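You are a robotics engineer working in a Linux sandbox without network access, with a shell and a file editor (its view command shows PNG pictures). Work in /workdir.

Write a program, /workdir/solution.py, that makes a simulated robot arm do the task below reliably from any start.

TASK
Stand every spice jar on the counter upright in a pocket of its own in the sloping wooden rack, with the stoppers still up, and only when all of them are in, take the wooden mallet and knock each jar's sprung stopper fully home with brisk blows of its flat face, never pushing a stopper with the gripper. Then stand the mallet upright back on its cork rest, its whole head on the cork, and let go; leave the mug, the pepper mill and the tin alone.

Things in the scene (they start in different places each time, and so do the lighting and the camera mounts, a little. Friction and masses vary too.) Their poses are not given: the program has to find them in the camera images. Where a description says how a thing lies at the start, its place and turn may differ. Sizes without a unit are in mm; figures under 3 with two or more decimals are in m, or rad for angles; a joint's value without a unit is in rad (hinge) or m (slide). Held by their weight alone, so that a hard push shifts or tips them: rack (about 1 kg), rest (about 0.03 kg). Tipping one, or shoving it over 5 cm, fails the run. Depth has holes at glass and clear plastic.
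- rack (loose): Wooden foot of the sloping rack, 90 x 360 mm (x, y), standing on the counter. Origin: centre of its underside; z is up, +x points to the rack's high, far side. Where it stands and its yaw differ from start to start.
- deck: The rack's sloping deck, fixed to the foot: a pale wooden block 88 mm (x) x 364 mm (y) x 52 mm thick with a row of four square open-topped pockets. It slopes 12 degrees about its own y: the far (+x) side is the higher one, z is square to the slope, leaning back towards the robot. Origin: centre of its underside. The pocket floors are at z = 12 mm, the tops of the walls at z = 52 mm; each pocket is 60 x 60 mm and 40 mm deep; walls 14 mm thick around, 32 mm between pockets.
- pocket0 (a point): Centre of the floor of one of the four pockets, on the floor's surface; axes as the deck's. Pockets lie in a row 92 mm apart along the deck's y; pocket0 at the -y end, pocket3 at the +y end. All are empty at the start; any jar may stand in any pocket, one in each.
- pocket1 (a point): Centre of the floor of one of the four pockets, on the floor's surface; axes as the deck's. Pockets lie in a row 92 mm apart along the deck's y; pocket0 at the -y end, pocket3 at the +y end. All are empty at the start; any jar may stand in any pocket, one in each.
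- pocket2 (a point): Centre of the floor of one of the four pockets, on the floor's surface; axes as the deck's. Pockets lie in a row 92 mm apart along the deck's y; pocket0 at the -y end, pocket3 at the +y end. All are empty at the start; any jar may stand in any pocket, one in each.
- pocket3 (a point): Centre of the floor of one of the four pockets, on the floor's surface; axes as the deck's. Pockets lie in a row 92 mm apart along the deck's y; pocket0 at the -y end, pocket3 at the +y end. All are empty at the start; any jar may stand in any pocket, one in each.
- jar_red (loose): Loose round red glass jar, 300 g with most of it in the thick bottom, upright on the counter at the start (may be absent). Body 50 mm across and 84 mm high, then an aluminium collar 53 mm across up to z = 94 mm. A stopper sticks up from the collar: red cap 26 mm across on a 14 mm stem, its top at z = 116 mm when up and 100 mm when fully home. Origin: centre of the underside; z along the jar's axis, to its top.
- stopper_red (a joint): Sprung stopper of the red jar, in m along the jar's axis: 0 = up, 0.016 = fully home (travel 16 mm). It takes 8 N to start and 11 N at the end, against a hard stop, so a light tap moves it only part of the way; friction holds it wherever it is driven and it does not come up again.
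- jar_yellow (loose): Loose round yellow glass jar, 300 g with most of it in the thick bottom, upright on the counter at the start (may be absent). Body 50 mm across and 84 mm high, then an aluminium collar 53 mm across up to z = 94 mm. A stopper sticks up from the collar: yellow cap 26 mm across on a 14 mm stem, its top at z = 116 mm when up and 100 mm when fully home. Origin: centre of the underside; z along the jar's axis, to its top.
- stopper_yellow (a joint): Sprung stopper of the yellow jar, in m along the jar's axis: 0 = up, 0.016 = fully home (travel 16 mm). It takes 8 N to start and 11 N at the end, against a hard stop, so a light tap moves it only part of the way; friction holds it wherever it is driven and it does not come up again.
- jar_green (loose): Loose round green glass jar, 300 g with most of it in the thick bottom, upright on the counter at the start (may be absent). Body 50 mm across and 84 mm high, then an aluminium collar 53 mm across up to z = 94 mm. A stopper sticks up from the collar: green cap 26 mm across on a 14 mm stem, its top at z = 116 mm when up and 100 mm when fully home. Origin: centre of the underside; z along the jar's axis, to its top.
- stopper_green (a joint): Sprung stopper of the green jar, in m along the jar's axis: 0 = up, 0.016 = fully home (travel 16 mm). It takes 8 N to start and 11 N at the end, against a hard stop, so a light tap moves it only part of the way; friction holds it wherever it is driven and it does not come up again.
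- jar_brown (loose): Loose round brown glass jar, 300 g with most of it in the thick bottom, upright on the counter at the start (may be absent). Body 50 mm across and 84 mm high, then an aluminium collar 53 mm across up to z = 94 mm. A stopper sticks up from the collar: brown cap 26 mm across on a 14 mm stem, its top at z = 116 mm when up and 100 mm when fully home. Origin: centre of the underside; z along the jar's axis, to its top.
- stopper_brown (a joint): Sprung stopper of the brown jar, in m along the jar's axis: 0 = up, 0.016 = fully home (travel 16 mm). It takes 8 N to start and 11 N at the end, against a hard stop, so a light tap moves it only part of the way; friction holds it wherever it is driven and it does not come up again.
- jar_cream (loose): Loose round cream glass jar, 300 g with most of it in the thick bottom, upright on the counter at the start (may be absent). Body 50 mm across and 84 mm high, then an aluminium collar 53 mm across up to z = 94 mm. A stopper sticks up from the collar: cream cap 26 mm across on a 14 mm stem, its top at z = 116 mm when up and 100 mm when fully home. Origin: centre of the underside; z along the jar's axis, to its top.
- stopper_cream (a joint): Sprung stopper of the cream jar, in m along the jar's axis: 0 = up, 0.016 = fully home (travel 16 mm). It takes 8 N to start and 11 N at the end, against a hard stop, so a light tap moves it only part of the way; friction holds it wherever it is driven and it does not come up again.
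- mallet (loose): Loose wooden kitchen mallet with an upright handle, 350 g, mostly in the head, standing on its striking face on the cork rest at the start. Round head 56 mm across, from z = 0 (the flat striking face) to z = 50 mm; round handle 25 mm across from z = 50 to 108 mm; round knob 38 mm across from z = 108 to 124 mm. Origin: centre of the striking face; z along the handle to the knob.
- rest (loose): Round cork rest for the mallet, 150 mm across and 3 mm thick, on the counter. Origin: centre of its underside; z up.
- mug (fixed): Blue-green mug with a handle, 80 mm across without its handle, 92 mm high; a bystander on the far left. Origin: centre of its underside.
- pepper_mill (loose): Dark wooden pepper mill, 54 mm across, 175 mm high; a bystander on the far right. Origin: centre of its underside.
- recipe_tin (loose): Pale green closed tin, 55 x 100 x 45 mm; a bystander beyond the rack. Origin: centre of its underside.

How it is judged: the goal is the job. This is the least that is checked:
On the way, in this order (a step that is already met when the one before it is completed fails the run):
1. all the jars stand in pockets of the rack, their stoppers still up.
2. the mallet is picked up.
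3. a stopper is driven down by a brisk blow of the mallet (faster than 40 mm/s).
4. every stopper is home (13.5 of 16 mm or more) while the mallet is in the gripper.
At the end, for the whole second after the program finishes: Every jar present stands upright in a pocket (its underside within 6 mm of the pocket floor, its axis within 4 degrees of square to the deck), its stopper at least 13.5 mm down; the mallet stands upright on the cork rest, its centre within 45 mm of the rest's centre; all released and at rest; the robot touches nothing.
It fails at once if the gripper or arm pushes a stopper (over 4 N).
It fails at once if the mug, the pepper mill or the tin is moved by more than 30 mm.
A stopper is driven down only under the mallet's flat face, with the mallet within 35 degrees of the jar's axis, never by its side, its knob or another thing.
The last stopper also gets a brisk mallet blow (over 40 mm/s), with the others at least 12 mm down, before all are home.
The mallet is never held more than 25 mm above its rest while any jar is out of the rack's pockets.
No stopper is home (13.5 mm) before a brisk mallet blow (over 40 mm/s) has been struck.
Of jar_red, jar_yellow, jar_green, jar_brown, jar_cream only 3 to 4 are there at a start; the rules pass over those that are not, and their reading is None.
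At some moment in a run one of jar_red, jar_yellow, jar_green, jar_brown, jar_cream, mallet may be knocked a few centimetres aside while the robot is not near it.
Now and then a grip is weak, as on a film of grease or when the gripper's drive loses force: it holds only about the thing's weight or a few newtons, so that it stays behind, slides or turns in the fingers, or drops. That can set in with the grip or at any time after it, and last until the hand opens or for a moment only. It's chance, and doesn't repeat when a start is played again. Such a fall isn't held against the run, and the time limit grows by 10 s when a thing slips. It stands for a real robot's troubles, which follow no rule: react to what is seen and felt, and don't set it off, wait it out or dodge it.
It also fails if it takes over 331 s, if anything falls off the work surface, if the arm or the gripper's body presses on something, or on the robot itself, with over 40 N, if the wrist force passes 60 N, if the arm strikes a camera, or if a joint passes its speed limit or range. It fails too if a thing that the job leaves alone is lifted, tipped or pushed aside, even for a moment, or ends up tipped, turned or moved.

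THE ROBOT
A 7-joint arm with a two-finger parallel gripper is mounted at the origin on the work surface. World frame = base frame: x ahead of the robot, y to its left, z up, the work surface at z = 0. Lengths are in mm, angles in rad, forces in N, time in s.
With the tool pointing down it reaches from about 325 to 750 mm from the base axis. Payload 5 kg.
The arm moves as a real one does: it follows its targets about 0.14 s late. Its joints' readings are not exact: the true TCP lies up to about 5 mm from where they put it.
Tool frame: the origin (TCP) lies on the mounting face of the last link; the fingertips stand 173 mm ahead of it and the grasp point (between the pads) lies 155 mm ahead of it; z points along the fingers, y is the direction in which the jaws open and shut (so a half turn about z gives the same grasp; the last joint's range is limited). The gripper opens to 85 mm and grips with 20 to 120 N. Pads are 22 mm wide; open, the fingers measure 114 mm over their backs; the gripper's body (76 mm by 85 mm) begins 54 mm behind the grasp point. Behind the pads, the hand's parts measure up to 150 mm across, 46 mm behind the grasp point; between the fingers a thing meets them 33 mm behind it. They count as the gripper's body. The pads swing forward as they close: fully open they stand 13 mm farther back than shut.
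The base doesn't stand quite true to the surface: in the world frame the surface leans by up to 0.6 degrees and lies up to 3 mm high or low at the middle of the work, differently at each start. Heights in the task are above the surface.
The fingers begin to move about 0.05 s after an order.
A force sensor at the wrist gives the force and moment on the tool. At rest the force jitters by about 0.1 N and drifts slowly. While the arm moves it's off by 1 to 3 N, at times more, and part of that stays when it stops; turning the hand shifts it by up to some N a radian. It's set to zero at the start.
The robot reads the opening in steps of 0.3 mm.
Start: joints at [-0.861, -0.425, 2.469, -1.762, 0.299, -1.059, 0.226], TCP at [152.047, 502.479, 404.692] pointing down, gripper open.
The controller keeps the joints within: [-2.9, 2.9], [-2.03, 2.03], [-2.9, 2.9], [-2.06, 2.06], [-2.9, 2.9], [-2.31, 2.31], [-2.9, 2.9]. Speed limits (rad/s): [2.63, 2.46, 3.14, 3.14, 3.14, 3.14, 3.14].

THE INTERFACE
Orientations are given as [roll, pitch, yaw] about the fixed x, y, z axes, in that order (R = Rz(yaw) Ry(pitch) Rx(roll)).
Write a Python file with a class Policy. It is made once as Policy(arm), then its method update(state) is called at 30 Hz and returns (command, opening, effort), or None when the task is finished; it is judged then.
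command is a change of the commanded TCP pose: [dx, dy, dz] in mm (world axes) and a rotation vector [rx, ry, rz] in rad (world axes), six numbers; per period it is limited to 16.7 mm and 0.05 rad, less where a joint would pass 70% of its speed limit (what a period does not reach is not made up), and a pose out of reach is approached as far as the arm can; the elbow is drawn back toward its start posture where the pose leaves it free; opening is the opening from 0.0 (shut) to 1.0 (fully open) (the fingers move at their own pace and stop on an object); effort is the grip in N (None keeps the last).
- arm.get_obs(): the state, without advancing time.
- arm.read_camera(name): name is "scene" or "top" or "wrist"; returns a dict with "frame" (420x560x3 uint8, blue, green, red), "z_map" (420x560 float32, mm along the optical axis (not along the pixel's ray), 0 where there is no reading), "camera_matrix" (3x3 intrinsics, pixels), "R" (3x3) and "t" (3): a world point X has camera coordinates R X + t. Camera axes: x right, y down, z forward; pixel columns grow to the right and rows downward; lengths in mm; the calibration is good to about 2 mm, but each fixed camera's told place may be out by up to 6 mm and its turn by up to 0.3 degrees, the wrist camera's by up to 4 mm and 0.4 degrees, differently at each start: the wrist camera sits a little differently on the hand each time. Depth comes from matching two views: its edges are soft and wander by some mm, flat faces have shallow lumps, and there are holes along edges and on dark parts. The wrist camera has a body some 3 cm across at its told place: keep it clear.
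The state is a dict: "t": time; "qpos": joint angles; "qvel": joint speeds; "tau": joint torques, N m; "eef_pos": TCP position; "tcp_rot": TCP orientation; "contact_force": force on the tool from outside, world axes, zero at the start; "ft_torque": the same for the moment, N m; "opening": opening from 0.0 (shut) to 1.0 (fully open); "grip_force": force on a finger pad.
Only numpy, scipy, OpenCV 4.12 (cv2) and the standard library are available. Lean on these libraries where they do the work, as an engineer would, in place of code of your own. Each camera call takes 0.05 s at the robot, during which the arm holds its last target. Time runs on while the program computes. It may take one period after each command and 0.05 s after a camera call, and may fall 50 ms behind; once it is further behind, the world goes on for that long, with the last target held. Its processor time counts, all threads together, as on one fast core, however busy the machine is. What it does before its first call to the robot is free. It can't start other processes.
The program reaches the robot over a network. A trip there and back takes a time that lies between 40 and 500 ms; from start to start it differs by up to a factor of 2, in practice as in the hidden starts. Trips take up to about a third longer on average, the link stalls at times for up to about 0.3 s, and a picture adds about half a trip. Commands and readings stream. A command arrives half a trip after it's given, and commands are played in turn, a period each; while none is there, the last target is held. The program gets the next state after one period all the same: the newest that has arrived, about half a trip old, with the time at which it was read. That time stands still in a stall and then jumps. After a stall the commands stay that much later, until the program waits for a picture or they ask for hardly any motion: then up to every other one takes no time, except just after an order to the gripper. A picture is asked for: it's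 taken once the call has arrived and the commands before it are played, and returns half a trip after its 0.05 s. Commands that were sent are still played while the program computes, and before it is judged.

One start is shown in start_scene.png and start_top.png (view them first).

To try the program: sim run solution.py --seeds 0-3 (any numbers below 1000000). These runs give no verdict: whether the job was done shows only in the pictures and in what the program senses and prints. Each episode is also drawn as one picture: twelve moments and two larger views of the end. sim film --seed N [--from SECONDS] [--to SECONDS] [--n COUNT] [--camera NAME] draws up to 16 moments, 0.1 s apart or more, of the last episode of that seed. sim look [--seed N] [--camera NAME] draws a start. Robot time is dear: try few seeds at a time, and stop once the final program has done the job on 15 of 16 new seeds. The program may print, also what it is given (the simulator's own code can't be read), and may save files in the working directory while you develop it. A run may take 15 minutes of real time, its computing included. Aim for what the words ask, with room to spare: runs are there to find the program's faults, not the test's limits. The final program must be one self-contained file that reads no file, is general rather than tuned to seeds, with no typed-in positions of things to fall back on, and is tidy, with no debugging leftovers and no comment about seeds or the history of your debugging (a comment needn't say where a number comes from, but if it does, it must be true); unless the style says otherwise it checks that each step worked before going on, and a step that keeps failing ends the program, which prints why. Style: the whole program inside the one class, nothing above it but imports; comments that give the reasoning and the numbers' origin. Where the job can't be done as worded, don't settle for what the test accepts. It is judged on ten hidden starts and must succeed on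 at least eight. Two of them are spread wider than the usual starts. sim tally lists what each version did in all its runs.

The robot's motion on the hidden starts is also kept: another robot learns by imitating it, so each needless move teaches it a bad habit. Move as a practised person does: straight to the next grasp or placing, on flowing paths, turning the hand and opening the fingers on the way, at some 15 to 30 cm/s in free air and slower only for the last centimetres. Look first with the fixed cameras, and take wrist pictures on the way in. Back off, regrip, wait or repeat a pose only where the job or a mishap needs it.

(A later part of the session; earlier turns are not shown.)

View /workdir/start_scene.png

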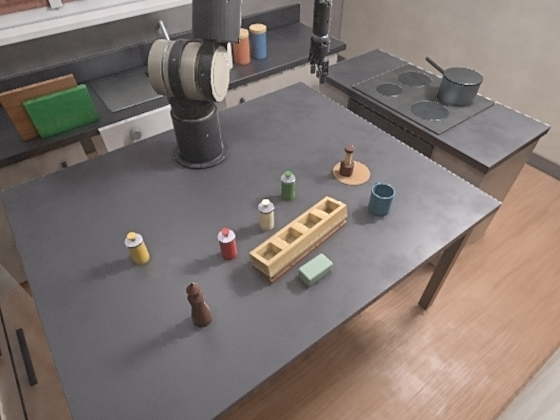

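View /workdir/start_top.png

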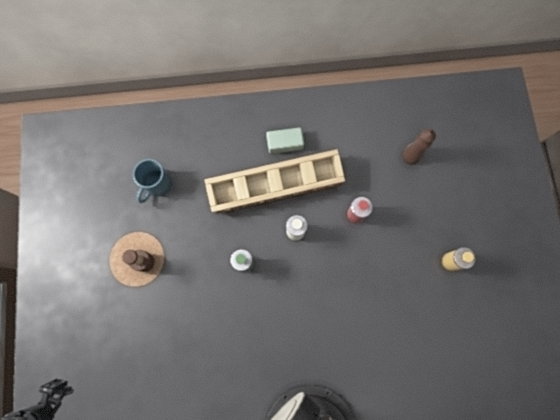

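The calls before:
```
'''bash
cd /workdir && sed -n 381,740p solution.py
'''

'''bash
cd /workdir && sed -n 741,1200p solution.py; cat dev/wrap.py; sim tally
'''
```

```text
        if heading is None:
            return floor, self._unit(np.r_[-self.table[:2], 1])
        kind = self.held.kind
        return floor + (kind.parts[:, 0].max() + 2) * self.UP - kind.height / 2 * heading, heading

    def _free_spots(self):
        """Places on the counter near the hand, within easy reach, with the most room around."""
        grid = np.array(list(itertools.product(range(280, 650, 35), range(-350, 530, 35))), float)
        grid = grid[(np.abs(np.hypot(*grid.T) - 510) < 90) & (grid[:, 1] > -0.6 * grid[:, 0])]
        obstacles = np.vstack([self._obstacles(self.held), [*self.cork, self.CORK_RADIUS - 25, 0]])
        room = (np.linalg.norm(grid[:, None] - obstacles[:, :2], axis=2) - obstacles[:, 2]).min(axis=1)
        score = 12 * np.minimum(room, 95) - np.linalg.norm(grid - self.pos[:2], axis=1)
        return grid[np.argsort(-score)[:16:3]]

    def _plan_on_counter(self, spots, lying):
        """The spot, heading and hand's rotation with which the held thing is most easily put down.

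        A thing that is laid down is also to lie so that it can be stood up with the next grasp.
        """
        thing = self.held
        axis = self.rot @ self.in_hand[1]
        axis = self._unit(axis * [1, 1, 0]) if lying else self.UP
        level = self._carry_pose(np.zeros(3), axis, self.rot)[1]
        yaws = Rotation.from_euler("z", np.radians(np.arange(-180, 180, 20))).as_matrix()
        options = [(spot, yaw @ axis if lying else None, yaw @ level) for spot in spots for yaw in yaws]
        poses = [self._resting_pose(spot, heading) for spot, heading, _ in options]
        rots = np.array([option[2] for option in options])
        cost = self._pose_cost(np.array([pose[0] for pose in poses]) - rots @ self.in_hand[0], rots, thing)
        if lying:
            points = np.array([base + thing.kind.top_end[0] * axis for base, axis in poses])
            rots = np.array([self._hand_along(self.UP, self._unit(axis + self.UP)) for _, axis in poses])
            cost += np.minimum(self._pose_cost(points, rots, thing), self._pose_cost(points, rots * [-1, -1, 1], thing))
        if cost.min() == np.inf:
            raise self.Failure(f"there is no place within reach to put the {thing.kind.name} down")
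        return options[np.argmin(cost)]

    def _put_down(self, goal, like, up, hover):
        """Carries the held thing to `hover` above its goal, looks, lowers it and lets go.

        `goal(view)` gives the base and axis wanted, refined by the picture if there is one.
        Returns False, still holding the thing, if it keeps meeting something on the way down.
        """
        base, axis = goal(None)
        rot = self._carry_pose(base, axis, like)[1]
        for attempt in range(3):
            yield from self._travel(base + hover * up - rot @ self.in_hand[0], rot)
            view = yield from self._look()
            speed = 80 if self._measure_held(view) else 15     # feel the way if it was not seen
            base, axis = goal(view)
            askew = self._angle(rot @ self.in_hand[1], axis)
            if askew < 0.06 or attempt == 0:
                rot = self._carry_pose(base, axis, rot)[1]
                if askew >= 0.06:
                    continue    # it has turned in the fingers: see whether it follows the hand
                askew = 0.0
            # The arm is stiff (up to 19 N/mm), so the thing is let go just short of touching.
            reach = 26 if abs(axis @ up) > 0.5 else 100
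            end = base + (0.8 + reach * np.sin(askew)) * up - rot @ self.in_hand[0]
            above = end + (hover - 13) * up     # lined up by here, while still clear of a rim
            path = np.vstack([self._bezier(self.pos, self.pos, above + 6 * up, above), end])
            if (yield from self._follow(path, rot, turn=(0, 0.25), speed=speed, taper=(12, 4.0), guard=12)):
                yield from self._settle(1.5)
            if (self.pos - end) @ up < 5:
                yield from self._release(base, axis, up)
                return True
            self.exit = up, max(5.0, hover - (self.pos - end) @ up - 10)
        return False

    def _release(self, base, axis, up):
        thing, self.held = self.held, None
        thing.base, thing.axis = base, axis
        self.opening = thing.hold[1] + self.PLAY
        for _ in range(30):
            yield from self._wait(self.DT)
            if self.state["opening"] * self.JAW > thing.hold[1] + 3:
                break
        # Straight back until the fingertips are past the top of the thing.
        self.exit = up, thing.kind.height - thing.kind.top_end[0] + 20

    def _recover(self, thing, reason):
        """Opens the hand and, unless the thing has only stayed behind, seeks where it fell."""
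        print(f"The {thing.kind.name} {reason} at {self.state['t']:.1f} s; going for it again.")
        self.held, self.opening = None, thing.hold[1] + self.PLAY
        hand = self._measured_pose()[0]
        if hand[2] > self.pos[2] + 3:
            yield from self._halt()     # do not follow it down with empty fingers
        if np.linalg.norm(hand - self._grip_point(thing)) < 55:
            yield from self._wait(0.1)
            self.exit = self.UP, max(0.0, self._grip_point(thing)[2] + 50 - self.pos[2])
        else:
            thing.base, thing.axis = np.r_[hand[:2], 0.0], self.UP
            yield from self._wait(0.6)  # the time it takes to fall and topple
            yield from self._search(thing)

    # ------------------------------------------------------------------ striking

    def _strike_all(self):
        """Strikes the stoppers in a row; returns early if the grip has to be renewed.

        The mallet hides the jar right below it, so pictures are taken at the top of each
        swing, half a pitch to the side. There one picture shows the stopper just struck,
        the next one, and how the mallet sits in the hand.
        """
        row = sorted((j for j in self.jars if j.sunk < self.HOME), key=lambda j: -j.pocket)
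        normal, side = self.rack.rot[:, 2], self.rack.rot[:, 1]
        like = self._plan_at_rack([j.base + h * normal for j in (row[0], row[-1]) for h in (100, 155)])
        gripped = self.in_hand
        self.follow_through = min(self.follow_through, 1.6)     # a weak grip may have driven it up

        def look_beside(jar, offset):
            face = jar.base + (self.JAR.height + 45) * normal + offset * side
            yield from self._travel(*self._carry_pose(face, normal, like))
            view = yield from self._look()
            self._measure_held(view)
            return view

        def grip_is_sound():
            return (abs((self.in_hand[0] - gripped[0]) @ gripped[1]) < 6
                    and self._angle(self.in_hand[1], gripped[1]) < 0.1)

        view = yield from look_beside(row[0], 62)
        for jar in row:
            blows = 0
            for attempt in range(2 * self.TRIES):
                if not self._measure_racked(jar, view):
                    view = yield from look_beside(jar, 85 if attempt % 2 else -70)
                    continue
                if jar.sunk >= self.HOME:
                    break
                if not grip_is_sound() or blows == 3:
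                    return
                self.peak_force = 0.0
                yield from self._blow(jar, like)
                blows += 1
                view = yield from look_beside(jar, 62 if jar is row[-1] else -38)
                # How much the arm yields depends on its stretch. With the mallet's weight
                # taken off, the stopper alone gives 8 N at the wrist; more is the hard stop.
                if self.peak_force > 32:
                    self.follow_through = max(self.follow_through - 0.4, 0.4)
                elif self.peak_force < 11:
                    self.follow_through = min(self.follow_through + 0.5, 3.0)
            else:
                raise self.Failure("a jar in the rack cannot be seen")

    def _blow(self, jar, like):
        """One blow along the jar's axis: brisk at the cap, spent at the stopper's hard stop."""
        axis = self.rack.rot[:, 2]
        home = jar.base + (self.JAR.height - self.JAR.sink) * jar.axis
        end, rot = self._carry_pose(home - self.follow_through * axis, axis, like)
        above = end + 30 * axis
        way = above - self.pos
        path = np.vstack([self._bezier(self.pos, self.pos + 0.6 * (way - (way @ axis) * axis), above + 22 * axis, above), end])
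        yield from self._follow(path, rot, turn=(0, 0.5), speed=160, taper=(14, 5.8), guard=22)
        yield from self._wait(0.1)
        self.exit = axis, 20.0

    # ------------------------------------------------------------------ checks

    def _jars_seen_in_rack(self):
        """Checks from above that a jar stands in each filled pocket; frees those that do not."""
        view = self._view("top")
        for jar in self.jars:
            local = (view.points - self.rack.seen_from_top) @ self.rack.rot - [0, self.POCKET_Y[jar.pocket], 0]
            heights = local[np.hypot(local[:, 0], local[:, 1]) < 30, 2] + self.POCKET_DEPTH
            heights = heights[heights < 200]
            # Too few points means that the arm is in the way; the mallet's looks will tell then.
            if len(heights) > 40 and not 80 < np.percentile(heights, 93) < 130:
                print("A jar is not standing in its pocket.")
                jar.pocket = None
        return all(jar.pocket is not None for jar in self.jars)

    def _mallet_seen_on_cork(self):
        """Draws the hand back from the released mallet and checks it with a picture."""
        yield from self._travel(self.pos + self.LOOK_BACK * self.UP, self.rot)
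        return self._locate(self.mallet, (yield from self._look())) and self._mallet_is_on_cork()

    def _mallet_is_on_cork(self):
        """Upright, with its whole head (28 mm in radius) on the cork and 12 mm to spare."""
        mallet = self.mallet
        return (self._angle(mallet.axis, self.UP) < 0.06 and mallet.base[2] < 15
                and np.linalg.norm(mallet.base[:2] - self.cork) < self.CORK_RADIUS - 40)

    # ------------------------------------------------------------------ seeing

    def _view(self, name, steepest=0.04):
        """A picture as world points, with their colours and their heights above the counter."""
        camera = self.arm.read_camera(name)
        depth, matrix = camera["z_map"], camera["camera_matrix"]
        # Soft depth edges smear points between near and far surfaces: drop the steep pixels.
        kernel = np.ones((3, 3), np.uint8)
        step = cv2.dilate(depth, kernel) - cv2.erode(np.where(depth > 0, depth, 1e4).astype(np.float32), kernel)
        valid = (depth > 0) & (step < steepest * depth)
        if name == "wrist":
            valid[::2, ::2] = valid[1::2, 1::2] = False     # half the pixels are plenty this close
        v, u = np.nonzero(valid)
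        z = depth[v, u]
        local = np.c_[(u - matrix[0, 2]) / matrix[0, 0] * z, (v - matrix[1, 2]) / matrix[1, 1] * z, z]
        eye = -camera["R"].T @ camera["t"]
        if name == "wrist":
            if self.mount is None:
                pos, rot = self._measured_pose()
                self.mount = (eye - pos) @ rot, camera["R"] @ rot
            # The camera's told pose gives the hand's pose at the very moment of the picture.
            rot = camera["R"].T @ self.mount[1]
            pos = eye - rot @ self.mount[0]
            eye = eye - rot @ self.mount_error
        else:
            pos, rot = self._measured_pose()
        points = local @ camera["R"] + eye
        in_hand = (points - pos) @ rot
        x, y, z = np.abs(in_hand[:, 0]), np.abs(in_hand[:, 1]), in_hand[:, 2]
        if name == "wrist":
            own = (z < 22) & (x < 32) & (y < 90) & ((y > min(self.state["opening"] * self.JAW / 2 - 1.5, 35)) | (z < -45))
        else:
            own = (z < 40) & (x < 100) & (y < 100)
        # The counter within the arm's reach, without the arm's own foot.
        reach = np.hypot(points[:, 0], points[:, 1])
        keep = ~own & (reach > 180) & (reach < 950) & (points[:, 0] > 0) & (points[:, 2] > -40)
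        points, pixels = points[keep], (v[keep], u[keep])

        sample = points[::25]
        design = np.c_[sample[:, :2], np.ones(len(sample))]
        plane = self.table
        for tolerance in (20, 6, 2) if name == "wrist" else (25, 10, 7):
            near = np.abs(sample[:, 2] - design @ plane) < tolerance
            if near.sum() > 100:
                plane = np.linalg.lstsq(design[near], sample[near, 2], rcond=None)[0]
        heights = points[:, 2] - points[:, :2] @ plane[:2] - plane[2]
        if name == "wrist":
            self.table = plane
        else:
            # A fixed camera's heights are out by up to a centimetre; the counter is near z = 0.
            points[:, 2], eye[2] = heights, eye[2] - plane @ [eye[0], eye[1], 1]
        return SimpleNamespace(points=points, heights=heights, pixels=pixels, frame=camera["frame"],
                               depth=depth, projection=matrix @ camera["R"], eye=eye, pos=pos, rot=rot, own=in_hand[own])

    def _look(self):
        if self.maybe_clipped:
            yield from self._wait(0.5)
            self.pos, self.rot = self._measured_pose()
            self.maybe_clipped = False
        return self._view("wrist")

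    def _calibrate_wrist_camera(self):
        """The open pads lie evenly about the tool's axis, which shows the mount's sideways error."""
        x, y, z = self._view("wrist", steepest=0.2).own.T    # the pads are seen at a grazing angle
        on_pad = (np.abs(x) < 6) & (z > -27) & (z < -3) & (np.abs(np.abs(y) - self.JAW / 2) < 8)
        left, right = y[on_pad & (y > 0)], y[on_pad & (y < 0)]
        if min(len(left), len(right)) > 10:
            self.mount_error[1] = (np.median(left) + np.median(right)) / 2

    def _blobs(self, view, chosen, least, bridge=3):
        """Index arrays of the connected groups among the chosen points, the largest first."""
        index = np.flatnonzero(chosen)
        v, u = view.pixels[0][index], view.pixels[1][index]
        mask = np.zeros(view.frame.shape[:2], np.uint8)
        mask[v, u] = 1
        labels = cv2.connectedComponents(cv2.dilate(mask, np.ones((bridge, bridge), np.uint8)))[1][v, u]
        counts = np.bincount(labels, minlength=1)
        return [index[labels == k] for k in np.argsort(-counts) if counts[k] >= least]

    def _wooden(self, view):
        """Wood and cork are clearly redder than they are blue; the counter is grey."""
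        blue, _, red = view.frame[view.pixels].astype(float).T
        return red > 1.18 * blue + 10

    def _survey(self):
        for name in ("top", "top", "scene"):
            if self._read_layout(self._view(name)):
                return
        raise self.Failure("the rack, the mallet on its rest and three or four jars were not all found")

    def _read_layout(self, view):
        points, heights = view.points, view.heights
        self.cork = None
        self._find_cork(view)
        # Only the jars (116), the mallet (127) and the pepper mill (175) rise above 100 mm.
        peaks = []
        for blob in self._blobs(view, heights > 99, 15):
            top = heights[blob].max()
            if 105 < top < 150:
                peaks.append(points[blob[heights[blob] > top - 14], :2].mean(axis=0))
        tall = points[(heights > 150) & (heights < 200)][::5, :2]
        peaks = [p for p in peaks if not len(tall) or np.linalg.norm(tall - p, axis=1).min() > 35]
        if self.cork is None or not 4 <= len(peaks) <= 5:
            return False
        peaks.sort(key=lambda p: np.linalg.norm(p - self.cork))
        kinds = [self.MALLET] + [self.JAR] * (len(peaks) - 1)
        self.mallet, *self.jars = [
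            SimpleNamespace(kind=kind, base=np.r_[peak, 0.0], axis=self.UP, hold=kind.top_end,
                            pocket=None, sunk=0.0, put_off=0) for kind, peak in zip(kinds, peaks)]
        apart = (heights > 22) & (heights < 200)
        for p in peaks:
            apart[apart] = np.linalg.norm(points[apart, :2] - p, axis=1) > 42

        wood = self._blobs(view, apart & (heights > 50) & (heights < 99) & self._wooden(view), 400, bridge=5)
        if not wood:
            return False
        centre, size, degrees = cv2.minAreaRect(points[wood[0], :2].astype(np.float32))
        # The rack's x is its short side, and its high side is the far one.
        yaw = (np.radians(degrees + 90 * (size[0] > size[1])) + np.pi / 2) % np.pi - np.pi / 2
        self.rack = SimpleNamespace(centre=np.r_[centre, np.median(heights[wood[0]])],
                                    rot=Rotation.from_euler("ZY", [yaw, -self.SLOPE]).as_matrix())
        if not self._fit_rack(view, fine=False):
            return False
        self.rack.seen_from_top = self.rack.centre

        # Whatever else stands on the counter is to be avoided, in columns on a 25 mm grid.
        others = points[apart & ~self._on_rack(points, 18)]
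        cells, which, counts = np.unique(np.round(others[:, :2] / 25), axis=0, return_inverse=True,
                                         return_counts=True)
        tops = ndimage.maximum(others[:, 2], which.ravel(), np.arange(len(cells)))
        self.bystanders = np.c_[25 * cells, np.full(len(cells), 18.0), tops + 6][counts >= 5]
        return True

    def _on_rack(self, points, margin):
        local = (points - self.rack.centre) @ self.rack.rot
        # The foot lies up to 20 mm off to the near side of the sloping rim.
        return ((np.abs(local[:, 1]) < self.DECK_HALF[1] + margin) & (local[:, 2] < margin)
                & (local[:, 0] < self.DECK_HALF[0] + margin)
                & (local[:, 0] > -self.DECK_HALF[0] - margin - 20 * (points[:, 2] < 30)))

    def _find_cork(self, view):
        """The cork is the flat brown patch that fills a circle of the right size."""
        for blob in self._blobs(view, (view.heights < 11) & self._wooden(view), 300):
            centre, radius = cv2.minEnclosingCircle(view.points[blob, :2].astype(np.float32))
            if abs(radius - self.CORK_RADIUS) < 9 and np.linalg.eigvalsh(np.cov(view.points[blob, :2].T))[0] > 20 ** 2:
                self.cork = np.array(centre)
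                return

    def _fit_rack(self, view, fine=True):
        """Fits the rim's plane to the points on it, then the rim's outline within that plane."""
        tolerance = 3.5 if fine else 10.0   # how far from the plane a point of the rim may seem
        centre, rot = self.rack.centre, self.rack.rot
        local = (view.points - centre) @ rot
        points = view.points[(np.abs(local[:, :2]) < self.DECK_HALF + 70).all(axis=1)]
        points = points[::max(1, len(points) // 5000)]
        for band in (20, 20, 6, 3, 2) if fine else (15, 15, 8):
            local = (points - centre) @ rot
            rim = local[(np.abs(local[:, 2]) < band) & (np.abs(local[:, :2]) < self.DECK_HALF + 8).all(axis=1)]
            if len(rim) < 150 or np.ptp(rim[:, 0]) < 60 or np.ptp(rim[:, 1]) < 80:
                return False
            # The height is settled first. Only the wrist camera can improve on the known slope.
            if band > 6:
                centre = centre + np.percentile(rim[:, 2], 60) * rot[:, 2]
            else:
                a, b, c = np.linalg.lstsq(np.c_[rim[:, :2], np.ones(len(rim))], rim[:, 2], rcond=None)[0]
                centre, rot = centre + c * rot[:, 2], rot @ Rotation.from_rotvec([b, -a, 0]).as_matrix()
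        if abs(self._angle(rot[:, 2], self.UP) - self.SLOPE) > np.radians(2.5):
            return False

        # Each ray that gets as far as the rim's plane either ends there or passes through.
        local, eye = (points - centre) @ rot, (view.eye - centre) @ rot
        local = local[local[:, 2] < tolerance]
        crossing = eye[:2] + (local[:, :2] - eye[:2]) * (eye[2] / (eye[2] - local[:, 2:]))
        near = (np.abs(crossing) < self.DECK_HALF + 20).all(axis=1)
        crossing, hit = crossing[near], local[near, 2] > -tolerance

        def misfit(shift, softness):
            x, y = (crossing - shift[:2]).T
```

```text
            x, y = np.abs(x + shift[2] / 150 * y), y - shift[2] / 150 * x
            inside = np.minimum(self.DECK_HALF[0] - x, self.DECK_HALF[1] - np.abs(y))
            from_pocket = np.maximum(x, np.abs(np.abs(np.abs(y) - 92) - 46)) - self.POCKET_HALF
            return special.expit(np.minimum(inside, from_pocket) / softness) - hit

        shift = np.zeros(3)     # x, y, and the yaw as mm at 150 mm from the centre
        for softness in (4.0, 1.2):
            fit = least_squares(misfit, shift, args=(softness,), method="lm", ftol=1e-3)
            shift = fit.x
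        if np.mean(np.abs(fit.fun) > 0.5) > 0.2:
            return False
        self.rack.centre = centre + rot[:, :2] @ shift[:2]
        self.rack.rot = rot @ Rotation.from_rotvec([0, 0, shift[2] / 150]).as_matrix()
        for jar in self.jars:
            if jar.pocket is not None:
                jar.base, jar.axis = self._pocket_floor(jar.pocket), self.rack.rot[:, 2]
        return True

    def _fit_top(self, view, kind, top, axis, above=12.0):
        """The pose of a thing seen from above, from its top disc and the flat below that.

        `top` is a guess of the disc's centre. Returns base, axis and how far the disc is
        driven in, or None. Side walls are not used: their depth is blurred too much.
        """
        radius, disc_bottom, _ = kind.parts[-1]
        flat_radius, _, flat_height = kind.parts[kind.flat]
        gap = kind.height - flat_height
        points = view.points[(np.abs(view.points[:, :2] - top[:2]) < 65).all(axis=1)]
        for first, band in ((True, 4.0), (False, 2.5), (False, 2.5)):
            along = (points - top) @ axis
            across = points - top - along[:, None] * axis
            distance = np.linalg.norm(across, axis=1)
            window = (along < above) & (along > -32) if first else np.abs(along) < 5
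            inner = window & (distance < radius + 5)
            if inner.sum() < 30:
                return None
            level = np.percentile(along[inner], 93)
            disc = inner & (np.abs(along - level) < band)
            level = np.median(along[disc])
            flat = ((distance < flat_radius - 3) & (level - along > gap - kind.sink - 2.5 - 5 * (gap > 30))
                    & (level - along < gap + 7))
            if flat.sum() < 30:
                return None
            flat &= np.abs(along - np.median(along[flat])) < band + 2 * first
            # Both are square to the axis: one slope, two heights.
            used = flat | (disc & (first | (distance < radius - 2)))
            design = np.c_[across[used], disc[used], flat[used]]
            weights = np.ones(used.sum())
            for _ in range(2):
                solution = np.linalg.lstsq(design * weights[:, None], along[used] * weights, rcond=1e-6)[0]
                weights = 1 / np.hypot(1, (design @ solution - along[used]) / 0.7)
            top, axis = points[disc].mean(axis=0), self._unit(axis - solution[:3])
            top = top + ((points[disc] - top) @ axis)[distance[disc] < radius].mean() * axis if not first else top
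        sunk = gap - (solution[3] - solution[4])
        spread = np.sqrt(2 * np.mean(np.sum((points[disc] - top) ** 2, axis=1)))
        if not (-2.5 < sunk < kind.sink + 2.5 and 0.7 < spread / radius < 1.25):
            return None
        # In depth the disc swallows a few pixels of its own side, which draws it towards the camera.
        ray = top - view.eye
        away = ray - (ray @ axis) * axis
        share = min((kind.height - disc_bottom) / 2 / abs(ray @ axis), 0.011 * np.linalg.norm(ray) / np.linalg.norm(away))
        return top + share * away - (kind.height - sunk) * axis, axis, sunk

    def _fit_standing(self, view, kind, top, axis, above=12.0):
        """Base and axis of a thing near this guess, or None. Seen from aslant, its side counts too."""
        fit = self._fit_top(view, kind, top, axis, above)
        if fit is None:
            return None
        base, axis, _ = fit
        if self._angle(view.eye - top, axis) < np.radians(42):
            return base, axis
        along = (view.points - base) @ axis
        near = (along > 5) & (along < kind.height + 6)
        near[near] = np.linalg.norm(np.cross(view.points[near] - base, axis), axis=1) < 33
        return self._fit_body(view, view.points[near], kind, [(base, axis)]) or (base, axis)

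    def _measure_held(self, view):
        """Updates how the thing sits in the hand. False if the picture does not tell."""
        kind = self.held.kind
        base, axis = view.pos + view.rot @ self.in_hand[0], view.rot @ self.in_hand[1]
        # A thing that turns in the fingers does so about the grasp point, and ends up hanging.
        sticking_out = kind.height - (view.pos - base) @ axis
        fit = (self._fit_standing(view, kind, base + kind.height * axis, axis, 22)
               or self._fit_standing(view, kind, view.pos + sticking_out * self.UP, self.UP, 22))
        if fit is None:
            near = np.linalg.norm(view.points - view.pos, axis=1) < kind.top_end[0] + 15
            near &= self._unexplained(view, self.held, 6, ceiling=np.inf)
            fit = self._fit_body(view, view.points[near], kind, [(base, axis), (view.pos - self.held.hold[0] * self.UP, self.UP)])
        if fit is not None:
            self.in_hand = (fit[0] - view.pos) @ view.rot, fit[1] @ view.rot
        return fit is not None

    def _measure_racked(self, jar, view):
        fit = self._fit_top(view, jar.kind, jar.base + (self.JAR.height - 8) * jar.axis, jar.axis, 14)
        if fit is None:
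            return False
        jar.base, jar.axis, jar.sunk = fit
        return True

    def _unexplained(self, view, thing, margin, ceiling=215.0):
        """Which points lie above the counter on nothing that is known, apart from this thing."""
        chosen = (view.heights > 14) & (view.heights < ceiling)
        chosen[chosen] = ~self._on_rack(view.points[chosen], margin / 2)
        points = view.points[chosen]
        known = np.zeros(len(points), bool)
        for x, y, radius, top in self._obstacles(thing, with_rack=False):
            known |= ((points[:, 0] - x) ** 2 + (points[:, 1] - y) ** 2 < (radius + margin) ** 2) & (points[:, 2] < top + margin)
        chosen[chosen] = ~known
        return chosen

    def _locate(self, thing, view):
        """Finds the thing in a wrist picture and notes if it stands in a pocket. True if found."""
        fit = self._find_standing(thing, view) or self._find_fallen(thing, view)
        if fit is None:
            return False
        thing.base, thing.axis = fit
        if thing is self.mallet:
            self._find_cork(view)
        else:
            thing.pocket = self._pocket_holding(thing)
        return True

    def _find_standing(self, thing, view):
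        """Matches the tops in the picture with the known things, which also follows a knocked neighbour."""
        tops = []
        for blob in self._blobs(view, (view.heights > 104) & (view.heights < 215), 30):
            level = np.percentile(view.heights[blob], 97)
            top = view.points[blob[view.heights[blob] > level - 7]].mean(axis=0)
            if not self._at_bystander(top):
                tops.append(top)
        if not tops:
            return None
        things = [self.mallet, *self.jars]
        expected = np.array([(t.base + t.kind.height * t.axis)[:2] for t in things])
        distances = np.linalg.norm(expected[:, None] - np.array(tops)[:, :2], axis=2)
        # The thing sought is the one most likely to have moved, so the others choose first.
        cost = np.minimum(distances, 70) * [[0.5 if t is thing else 1] for t in things]
        free = set(range(len(tops)))
        for i, k in zip(*linear_sum_assignment(cost)):
            other = things[i]
            if other is not thing and distances[i, k] < 70:
                free.remove(k)
                if other.pocket is None and distances[i, k] > 8:
                    fit = self._fit_top(view, other.kind, tops[k], self.UP)
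                    other.base = other.base if fit is None else fit[0]
        for k in sorted(free, key=lambda k: np.linalg.norm(tops[k][:2] - thing.base[:2])):
            for axis in (self.UP, self.rack.rot[:, 2]):
                if fit := self._fit_standing(view, thing.kind, tops[k], axis):
                    return fit
        return None

    def _find_fallen(self, thing, view):
        """Tries the thing lying or leaning along each unexplained heap, either way round."""
        for blob in self._blobs(view, self._unexplained(view, thing, 10), 250, bridge=7)[:3]:
            points = view.points[blob]
            centre = points.mean(axis=0)
            length = np.linalg.svd(points - centre, full_matrices=False)[2][0]
            level = np.r_[np.linalg.svd((points - centre)[:, :2], full_matrices=False)[2][0], 0]
            inside = centre + 17 * self._unit(centre - view.eye)   # the axis lies behind what is seen
            starts = [(thing.base, thing.axis)]
            for axis in (level, -level, length * np.sign(length[2]), self._unit(level + self.UP), self._unit(self.UP - level)):
                # Either end may be hidden, so each is lined up with its end of the heap in turn.
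                low, high = np.percentile((points - inside) @ axis, [2, 98])
                starts += [(inside + along * axis, axis) for along in (low, high - thing.kind.height)]
            fit = self._fit_body(view, points, thing.kind, starts)
            if fit is not None and not self._at_bystander(fit[0] + 100 * fit[1]):
                return fit
        return None

    def _at_bystander(self, point):
        """Whether this point lies in the mug or the pepper mill, which could pass for a jar."""
        near = np.linalg.norm(self.bystanders[:, :2] - point[:2], axis=1) < 18
        return (self.bystanders[near, 3] > max(point[2] - 10, 70)).any()

    def _fit_body(self, view, points, kind, starts):
        """The best fit of the thing's whole surface to these points, or None if it is poor."""
        if len(points) < 100:
            return None
        points = points[::max(1, len(points) // 350)]
        radii, bottoms, tops = kind.parts.T

        def pose(x):
            axis = self._unit(x[3:])
            return x[:3] - 55 * axis, axis

        def distances(x):
            base, axis = pose(x)
            along = (points - base) @ axis
            out = np.linalg.norm(points - base - along[:, None] * axis, axis=1)[:, None] - radii
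            beyond = np.maximum(along[:, None] - tops, bottoms - along[:, None])
            return (np.hypot(np.maximum(out, 0), np.maximum(beyond, 0))
                    + np.minimum(np.maximum(out, beyond), 0)).min(axis=1)

        best, best_score = None, 0.6
        for base, axis in starts:
            fit = least_squares(distances, np.r_[base + 55 * axis, 50 * axis], loss="cauchy", f_scale=2.5,
                                ftol=1e-3, max_nfev=25)
            base, axis = pose(fit.x)
            on_surface = np.abs(fit.fun) < 3
            # A plain cylinder fits either way round, but a wrong fit juts into space seen to be empty.
            score = on_surface.mean() - 0.05 * np.abs(fit.fun[on_surface]).sum() / len(points)
            score -= 1.5 * self._seen_through(view, kind, base, axis)
            if score > best_score and np.ptp(points[on_surface] @ axis) > 0.45 * kind.height:
                best, best_score = (base, axis), score
        return best

    def _seen_through(self, view, kind, base, axis):
        """The share of some points just inside the thing's ends beyond which the camera sees."""
        across = Rotation.from_rotvec(np.outer(np.arange(6) * np.pi / 3, axis)).apply(self._unit(np.cross(axis, [1, 2, 3])))
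        inner = np.vstack([base + along * axis + (radius - 5) * across
                           for radius, bottom, top in kind.parts for along in (bottom + 3, top - 3)])
        u, v, distance = ((inner - view.eye) @ view.projection.T).T
        seen = ndimage.map_coordinates(view.depth, [v / distance, u / distance], order=0)
        return np.mean(seen > distance + 6)

    def _search(self, thing):
        """Seeks a lost thing: from where the hand is, then where the fixed cameras see a new heap."""
        rot = self._hand_along(self.rack.rot[:, 0], self.UP)
        for attempt in range(5):
            view = yield from self._look()
            self._fit_rack(view)    # the fall may have shifted it
            if self._locate(thing, view):
                return
            self.exit = self.UP, np.clip(230 - self.pos[2], 0, 45)
            if attempt == 2:
                yield from self._travel(*self.start_pose)   # out of the fixed cameras' way
            for name in ("top", "scene") if attempt % 2 == 0 else ("scene", "top"):
                view = self._view(name)
                heaps = self._blobs(view, self._unexplained(view, thing, 26, 150) & (view.heights > 25), 45)
                if heaps:
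                    thing.base, thing.axis = np.r_[view.points[heaps[0], :2].mean(axis=0), 0.0], self.UP
                    break
            # The wrist camera sees best somewhat ahead of the fingers. The place is kept to
            # distances and bearings that a hand pointing down reaches with ease.
            x, y = thing.base[:2] - 40 * rot[:2, 0]
            reach, bearing = np.clip(np.hypot(x, y), 460, 670), max(np.arctan2(y, x), -0.6)
            yield from self._travel(np.array([reach * np.cos(bearing), reach * np.sin(bearing), 280 + 15 * attempt]), rot)
        raise self.Failure(f"the {thing.kind.name} cannot be found")

    # ------------------------------------------------------------------ room and reach

    def _obstacles(self, ignore, with_rack=True, slack=0.0):
        """Everything but `ignore`, as upright columns (x, y, radius, top)."""
        columns = [self.bystanders]
        for thing in (self.mallet, *self.jars):
            if thing is not ignore:
                radii, bottoms, tops = thing.kind.parts.T
                radii, along = np.r_[radii, radii[0], radii[0]], np.r_[tops, 12, tops[0] / 2]
                centres = thing.base + along[:, None] * thing.axis
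                # Away from the hand, a loose thing may have been knocked aside unseen.
                away = thing.pocket is None and np.linalg.norm((thing.base - self.pos)[:2]) > 160
                columns.append(np.c_[centres[:, :2], radii + away * slack, centres[:, 2] + radii * np.hypot(*thing.axis[:2])])
        if with_rack:
            rim = np.array([(x, y, 0) for x in (-32, 0, 32) for y in np.linspace(-170, 170, 18)])
            rim = self.rack.centre + rim @ self.rack.rot.T
            columns.append(np.c_[rim[:, :2], np.full(len(rim), 15.0), rim[:, 2]])
        return np.vstack(columns)

    def _clearance(self, points, rots, opening, ignore, carrying=False):
        """For each pose of the hand, the room left to each obstacle and, last, to the counter."""
        # The hand as balls (x, y, z, radius), after the task's measures: fingertips, fingers,
        # knuckles, body, wrist and camera.
        finger = opening / 2 + 5
        balls = [(0, side * y, z, r) for side in (1, -1)
                 for y, z, r in ((finger, 2, 12), (finger + 2, -18, 14), (finger + 8, -50, 22))]
        balls += [(0, 0, -95, 48), (0, 0, -165, 48), (*self.mount[0], 22)]
        if carrying:
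            balls += [(*(self.in_hand[0] + along * self.in_hand[1]), 31) for along in (24, 60)]
        balls = np.array(balls, float)
        centres = points[:, None] + balls[:, :3] @ rots.transpose(0, 2, 1)
        columns = self._obstacles(ignore, slack=30.0 * carrying)
        out = np.hypot(centres[..., :1] - columns[:, 0], centres[..., 1:2] - columns[:, 1]) - columns[:, 2]
        over = centres[..., 2:] - columns[:, 3]
        room = np.hypot(np.maximum(out, 0), np.maximum(over, 0))
        floor = centres[..., 2:] - centres[..., :2] @ self.table[:2, None] - self.table[2]
        return (np.concatenate([room, floor], axis=2) - balls[:, 3:]).min(axis=1)

    def _joint_cost(self, points, rots, weight=1):
        """Leads a model of the arm to each pose; returns a cost for each.

        The cost is the joints' travel plus penalties for nearing a limit, a stretched elbow
        or a straight wrist (where joints would have to race); it is infinite out of reach.
        With `weight` 0 only the pose counts, not the way there.
        """
        count, start, strain = len(points), np.array(self.state["qpos"]), 0.0
        joints = np.tile(start, (count, 1))
        here = self._measured_pose()[0]
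        bow = self._bow(here, points)
        for step in range(1, 12):
            share, remaining = min(step / 8, 1), max(9 - step, 1)
            turns = Rotation.from_rotvec((joints[..., None] * self.JOINT_AXES).reshape(-1, 3))
            turns = turns.as_matrix().reshape(count, 7, 3, 3)
            rot, pos, origins, axes = np.eye(3), np.zeros((count, 3)), [], []
            for i in range(7):
                rot = rot @ turns[:, i]
                origins.append(pos)
                axes.append(rot @ self.JOINT_AXES[i])
                pos = pos + rot @ self.LINKS[i]
            rot = rot * [-1, -1, 1]     # the tool's frame is the last link's, turned by half
            axes = np.stack(axes, axis=1)
            # Lengths count in units of 300 mm, to weigh like the angles.
            transposed = np.concatenate([np.cross(axes, pos[:, None] - np.stack(origins, axis=1)) / 300, axes], axis=2)
            jacobian = transposed.transpose(0, 2, 1)
            target = here + share * (points - here) + 4 * share * (1 - share) * bow
            turn = Rotation.from_matrix(rots @ rot.transpose(0, 2, 1)).as_rotvec()
            error = np.c_[(target - pos) / 300, turn / remaining]
            # The elbow drifts towards its start, and swings to spare the three rolling joints.
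            crowding = np.sign(joints) * np.maximum(np.abs(joints) - self.JOINT_RANGE + 0.22, 0)
            pull = (0.04 * (self.start_joints - joints) - [0, 0, 2.5, 0, 2.5, 0, 1.0] * crowding)[..., None]
            wanted = error[..., None] - jacobian @ pull
            joints = joints + (pull + transposed @ np.linalg.solve(jacobian @ transposed + 1e-3 * np.eye(6), wanted))[..., 0]
            now = (np.maximum(np.abs(joints) - self.JOINT_RANGE + self.JOINT_MARGIN, 0).sum(axis=1)
                   + np.maximum(0.55 - np.abs(joints[:, 3]), 0) + np.maximum(0.4 - np.abs(joints[:, 5]), 0))
            strain = np.maximum(strain, now)
        travel = np.abs(joints - start) @ [0.5, 0.5, 0.5, 0.5, 0.7, 0.7, 0.7]
        possible = ((np.abs(joints) < self.JOINT_RANGE + self.JOINT_EXCESS).all(axis=1)
                    & (now < 0.25) & (strain < 0.45) & (np.linalg.norm(error, axis=1) < 0.02))
        return np.where(possible, weight * (travel + 5 * strain) + 20 * now, np.inf)

    # ------------------------------------------------------------------ moving

    def _travel(self, goal, rot, opening=None):
        """Moves on the shortest arc that keeps clear of everything, turning on the way."""
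        (direction, rise), self.exit = self.exit, (self.UP, 0.0)
        distance = np.linalg.norm(goal - self.pos)
        turn = Rotation.from_matrix(rot @ self.rot.T).as_rotvec()
        if distance < 1 and np.linalg.norm(turn) < 0.01:
            return
        # An arc is a straight start and a curve that leaves it smoothly and may drop onto the goal.
        share = self._ease(np.linspace(0, 1, self.CURVE_POINTS), (0, 1))[:, None]
        bow = 4 * share * (1 - share) * self._bow(self.pos, goal[None])
        arcs = []
        for extra, bulge, drop in itertools.product((0, 35, 70, 110, 160), (0.15, 0.35), (0, 45, 90, 150)):
            corner = self.pos + (rise + extra) * direction
            lead = bulge * min(distance, 300) if rise + extra else 0
            curve = self._bezier(corner, corner + lead * direction, goal + drop * self.UP, goal)
            arcs.append((rise + extra, np.vstack([self.pos, curve + bow])))

        best = np.inf, None, None
        for straight, path in sorted(arcs, key=lambda arc: self._lengths(arc[1])[-1]):
            lengths = self._lengths(path) + 1e-6
            span = min(straight / lengths[-1], 0.6), 1
            rots = Rotation.from_rotvec(np.outer(self._ease(lengths / lengths[-1], span), turn)).as_matrix() @ self.rot
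            room = self._clearance(path[1:], rots[1:], self.opening, self.held, carrying=self.held is not None)
            # 20 mm of room is wanted, or as much as there is at the two ends, which cannot be helped.
            lack = np.max(np.minimum(20, np.minimum(room[-1], np.maximum(room[0], 5)) - 2) - room)
            if lack <= 0 or lack < best[0] - 2:
                best = lack, path, span
            if lack <= 0:
                break
        yield from self._follow(best[1], rot, turn=best[2], taper=(45, 5.0), opening=opening)

    def _follow(self, path, rot, turn=(0, 1), speed=SPEED, taper=None, guard=None, opening=None):
        """Runs along the path, turning to `rot` over the given share of it.

        `taper` = (v, k) limits the speed to v + k * (distance left), which lands the arm
        without overshoot. `guard` stops it, returning False, once the force has changed by
        that many N. The fingers go to `opening` half way.
        """
        start_rot = self.rot
        rotvec = Rotation.from_matrix(rot @ start_rot.T).as_rotvec()
        angle = np.linalg.norm(rotvec)
        lengths = self._lengths(path)
        total = max(lengths[-1], 1e-6)
        share = np.linspace(0, 1, 121)
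        points = np.stack([np.interp(share * total, lengths, c) for c in path.T], axis=1)
        turned = self._ease(share, turn)
        # Progress counts a turn as the way that would take as long at full speed.
        steps = np.hypot(total / 120, np.diff(turned) * angle * self.SPEED / self.TURN_RATE)
        limit = np.full(121, float(speed))
        bend = np.linalg.norm(np.diff(points, 2, axis=0), axis=1) / steps[1:] ** 2
        limit[1:-1] = np.minimum(speed, np.sqrt(1.3 * self.ACCELERATION / (ndimage.uniform_filter1d(bend, 9) + 1e-6)))
        limit[0] = limit[-1] = 0
        if taper:
            limit = np.minimum(limit, taper[0] + taper[1] * (1 - share) * total)
        progress = np.r_[0, np.cumsum(steps)]
        limit = np.sqrt(np.min(limit ** 2 + 2 * self.ACCELERATION * np.abs(progress - progress[:, None]), axis=1))
        times = np.r_[0, np.cumsum(2 * steps / (limit[1:] + limit[:-1]))]
        # A moving mean over five periods rounds off the changes of acceleration.
        schedule = np.interp(np.arange(-3, times[-1] / self.DT + 5) * self.DT, times, share)
        schedule = np.convolve(schedule, np.ones(5) / 5, "valid")

        force = np.array(self.state["contact_force"])
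        for s in schedule:
            if opening is not None and s > 0.5:
                self.opening = opening
            yield from self._command(np.array([np.interp(s, share, c) for c in points.T]),
                                     Rotation.from_rotvec(self._ease(s, turn) * rotvec).as_matrix() @ start_rot)
            if guard and np.linalg.norm(self.state["contact_force"] - force) > guard:
                yield from self._halt()
                return False
        return True

    def _halt(self):
        """Stops short: takes the target, which runs ahead of the arm, back to where the arm is."""
        back = self._measured_pose()[0] - self.pos
        periods = max(2, int(np.linalg.norm(back) / 10) + 1)
        for _ in range(periods):
            yield from self._command(self.pos + back / periods, self.rot)

    def _command(self, pos, rot):
        """One period's command; also watches the grip and the joints' speeds."""
        shift = (pos - self.GRASP_POINT * rot[:, 2]) - (self.pos - self.GRASP_POINT * self.rot[:, 2])
        turn = Rotation.from_matrix(rot @ self.rot.T).as_rotvec()
        self.pos, self.rot = pos, rot
        yield np.r_[shift, turn]
        # The controller cuts commands short at 70 % of a joint's speed, and at a joint's limit.
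        if ((np.abs(self.state["qvel"]) > 0.62 * self.JOINT_SPEED).any()
                or (np.abs(self.state["qpos"]) > self.JOINT_RANGE - 0.01).any()):
            self.maybe_clipped = True
        self.peak_force = max(self.peak_force, np.linalg.norm(self.state["contact_force"]))
        if self.held is not None and self.pos[2] > self.squeeze[0]:
            self.effort = self.squeeze[1]
        if self.held is not None and self.state["opening"] * self.JAW < self.held.hold[1] - 6.5:
            raise self.Mishap("slipped from the fingers")

    def _wait(self, seconds):
        for _ in range(round(seconds / self.DT)):
            yield from self._command(self.pos, self.rot)

    def _settle(self, tolerance):
        """Lets the arm catch up with its target. Returns False if it comes to rest elsewhere."""
        for _ in range(25):
            if np.linalg.norm(self._measured_pose()[0] - self.pos) < tolerance:
                return True
            yield from self._wait(self.DT)
        self.pos, self.rot = self._measured_pose()
        return False

    def _measured_pose(self):
        rot = Rotation.from_euler("xyz", self.state["tcp_rot"]).as_matrix()
        return np.array(self.state["eef_pos"]) + self.GRASP_POINT * rot[:, 2], rot

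    # ------------------------------------------------------------------ geometry

    @staticmethod
    def _unit(vector):
        return vector / np.linalg.norm(vector)

    @staticmethod
    def _angle(a, b):
        return np.arctan2(np.linalg.norm(np.cross(a, b)), a @ b)

    @staticmethod
    def _turn_onto(a, b):
        """The least rotation that turns direction a into direction b."""
        return Rotation.align_vectors([b], [a])[0].as_matrix()

    def _hand_along(self, camera_side, axis):
        """The hand's rotation pointing down this axis, with the camera (tool x) to that side."""
        x = self._unit(camera_side - (camera_side @ axis) * axis)
        return np.c_[x, np.cross(x, axis), -axis]

    @staticmethod
    def _bow(start, goals):
        """How far the middle of each way must bow outwards not to fold the arm up near its base."""
        middles = (start + goals) / 2 * [1, 1, 0]
        reach = np.linalg.norm(middles, axis=1, keepdims=True)
        wanted = np.minimum((np.hypot(*start[:2]) + np.hypot(goals[:, :1], goals[:, 1:2])) / 2, 520)
        return middles / reach * np.maximum(wanted - reach, 0)
import cv2,pickle,os,time,numpy as np
_ns={}
exec(open('/workdir/solution.py').read(),_ns)
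Base=_ns['Policy']
class Spy:
    def __init__(s,arm,f):s.a=arm;s.f=f
    def get_obs(s):return s.a.get_obs()
    def read_camera(s,n):
        k=s.a.read_camera(n);pickle.dump(('pic',n,dict(k,z_map=(np.minimum(k['z_map'],3000)*20).astype('u2'),frame=cv2.imencode('.jpg',k['frame'])[1]),s.p.state),s.f);s.f.flush();return k
def where(g):
    n=[]
    while g is not None and hasattr(g,'gi_code'):n.append(g.gi_code.co_name.strip('_'));g=g.gi_yieldfrom
    return '/'.join(n[1:-1])
class Policy(Base):
    def __init__(s,arm):
        s.fn='/workdir/data/r%d_%d.pkl'%(time.time()%1e6,os.getpid());print(s.fn);s.f=open(s.fn,'wb');spy=Spy(arm,s.f);spy.p=s
        np.set_printoptions(precision=1,suppress=True);super().__init__(spy)
    def update(s,st):
        r=super().update(st)
        pickle.dump(('st',where(s.steps),st,s.pos.copy(),s.rot.copy(),s.opening,s.effort),s.f);s.f.flush();return r
    def say(s,*a):print('%.1f'%s.state['t'],*a)
    def _measure_racked(s,j,v):
        r=super()._measure_racked(j,v);s.say('racked',j.pocket,r,round(j.sunk,2),(j.base-s._pocket_floor(j.pocket))@s.rack.rot,round(57.3*s._angle(j.axis,s.rack.rot[:,2]),1),'held',s.in_hand[0],s.in_hand[1]*57.3);return r
    def _measure_held(s,v):
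        b=s.in_hand;r=super()._measure_held(v)
        if s.held is not s.mallet or b is s.in_hand:s.say('held',b[0],s.in_hand[0],round(57.3*s._angle(b[1],s.in_hand[1]),1),'NOFIT'*(b is s.in_hand))
        return r
    def _locate(s,t,v):
        b=t.base;r=super()._locate(t,v);s.say('locate',t.kind.name,r,t.base,t.base-b,t.axis*57.3);return r
    def _fit_rack(s,v,fine=True):
        b=s.rack.centre;r=super()._fit_rack(v,fine);s.say('rack',r,s.rack.centre,s.rack.centre-b,round(57.3*np.arctan2(s.rack.rot[1,0],s.rack.rot[0,0]),2));return r
    def _plan_grasp(s,t,ref):
        R=super()._plan_grasp(t,ref);a=57.3*s._angle(-R[:,2],t.axis)
        if a>25 or not s._stands(t):s.say('plan',t.hold,round(a),R[:,2],R[:,0],len(ref))
        return R
version 1, dev/cap.py: 4 runs, on seeds 0-3; peak wrist force 0 N, highest fall 0 mm, largest shift of a thing to be left alone 0 mm
version 2, dev/explore.py: 1 runs, on seeds 1; peak wrist force 61 N, highest fall 0 mm, largest shift of a thing to be left alone 0 mm
version 3, dev/explore.py: 1 runs, on seeds 1; peak wrist force 60 N, highest fall 0 mm, largest shift of a thing to be left alone 0 mm
version 4, dev/wrap.py: 3 runs, on seeds 1; peak wrist force 35 N, highest fall 0 mm, largest shift of a thing to be left alone 0 mm
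version 5, dev/wrap.py: 2 runs, on seeds 1-2; peak wrist force 34 N, highest fall 0 mm, largest shift of a thing to be left alone 0 mm
version 6, dev/drop.py: 5 runs, on seeds 3-5; peak wrist force 80 N, highest fall 90 mm, largest shift of a thing to be left alone 0 mm
version 7, dev/drop.py: 2 runs, on seeds 4,6; peak wrist force 24 N, highest fall 96 mm, largest shift of a thing to be left alone 0 mm
version 8, dev/wrap.py: 4 runs, on seeds 10-13; peak wrist force 30 N, highest fall 0 mm, largest shift of a thing to be left alone 0 mm
version 9, dev/cap2.py: 24 runs, on seeds 100-123; peak wrist force 0 N, highest fall 0 mm, largest shift of a thing to be left alone 0 mm
The program as it stands hasn't run.
```

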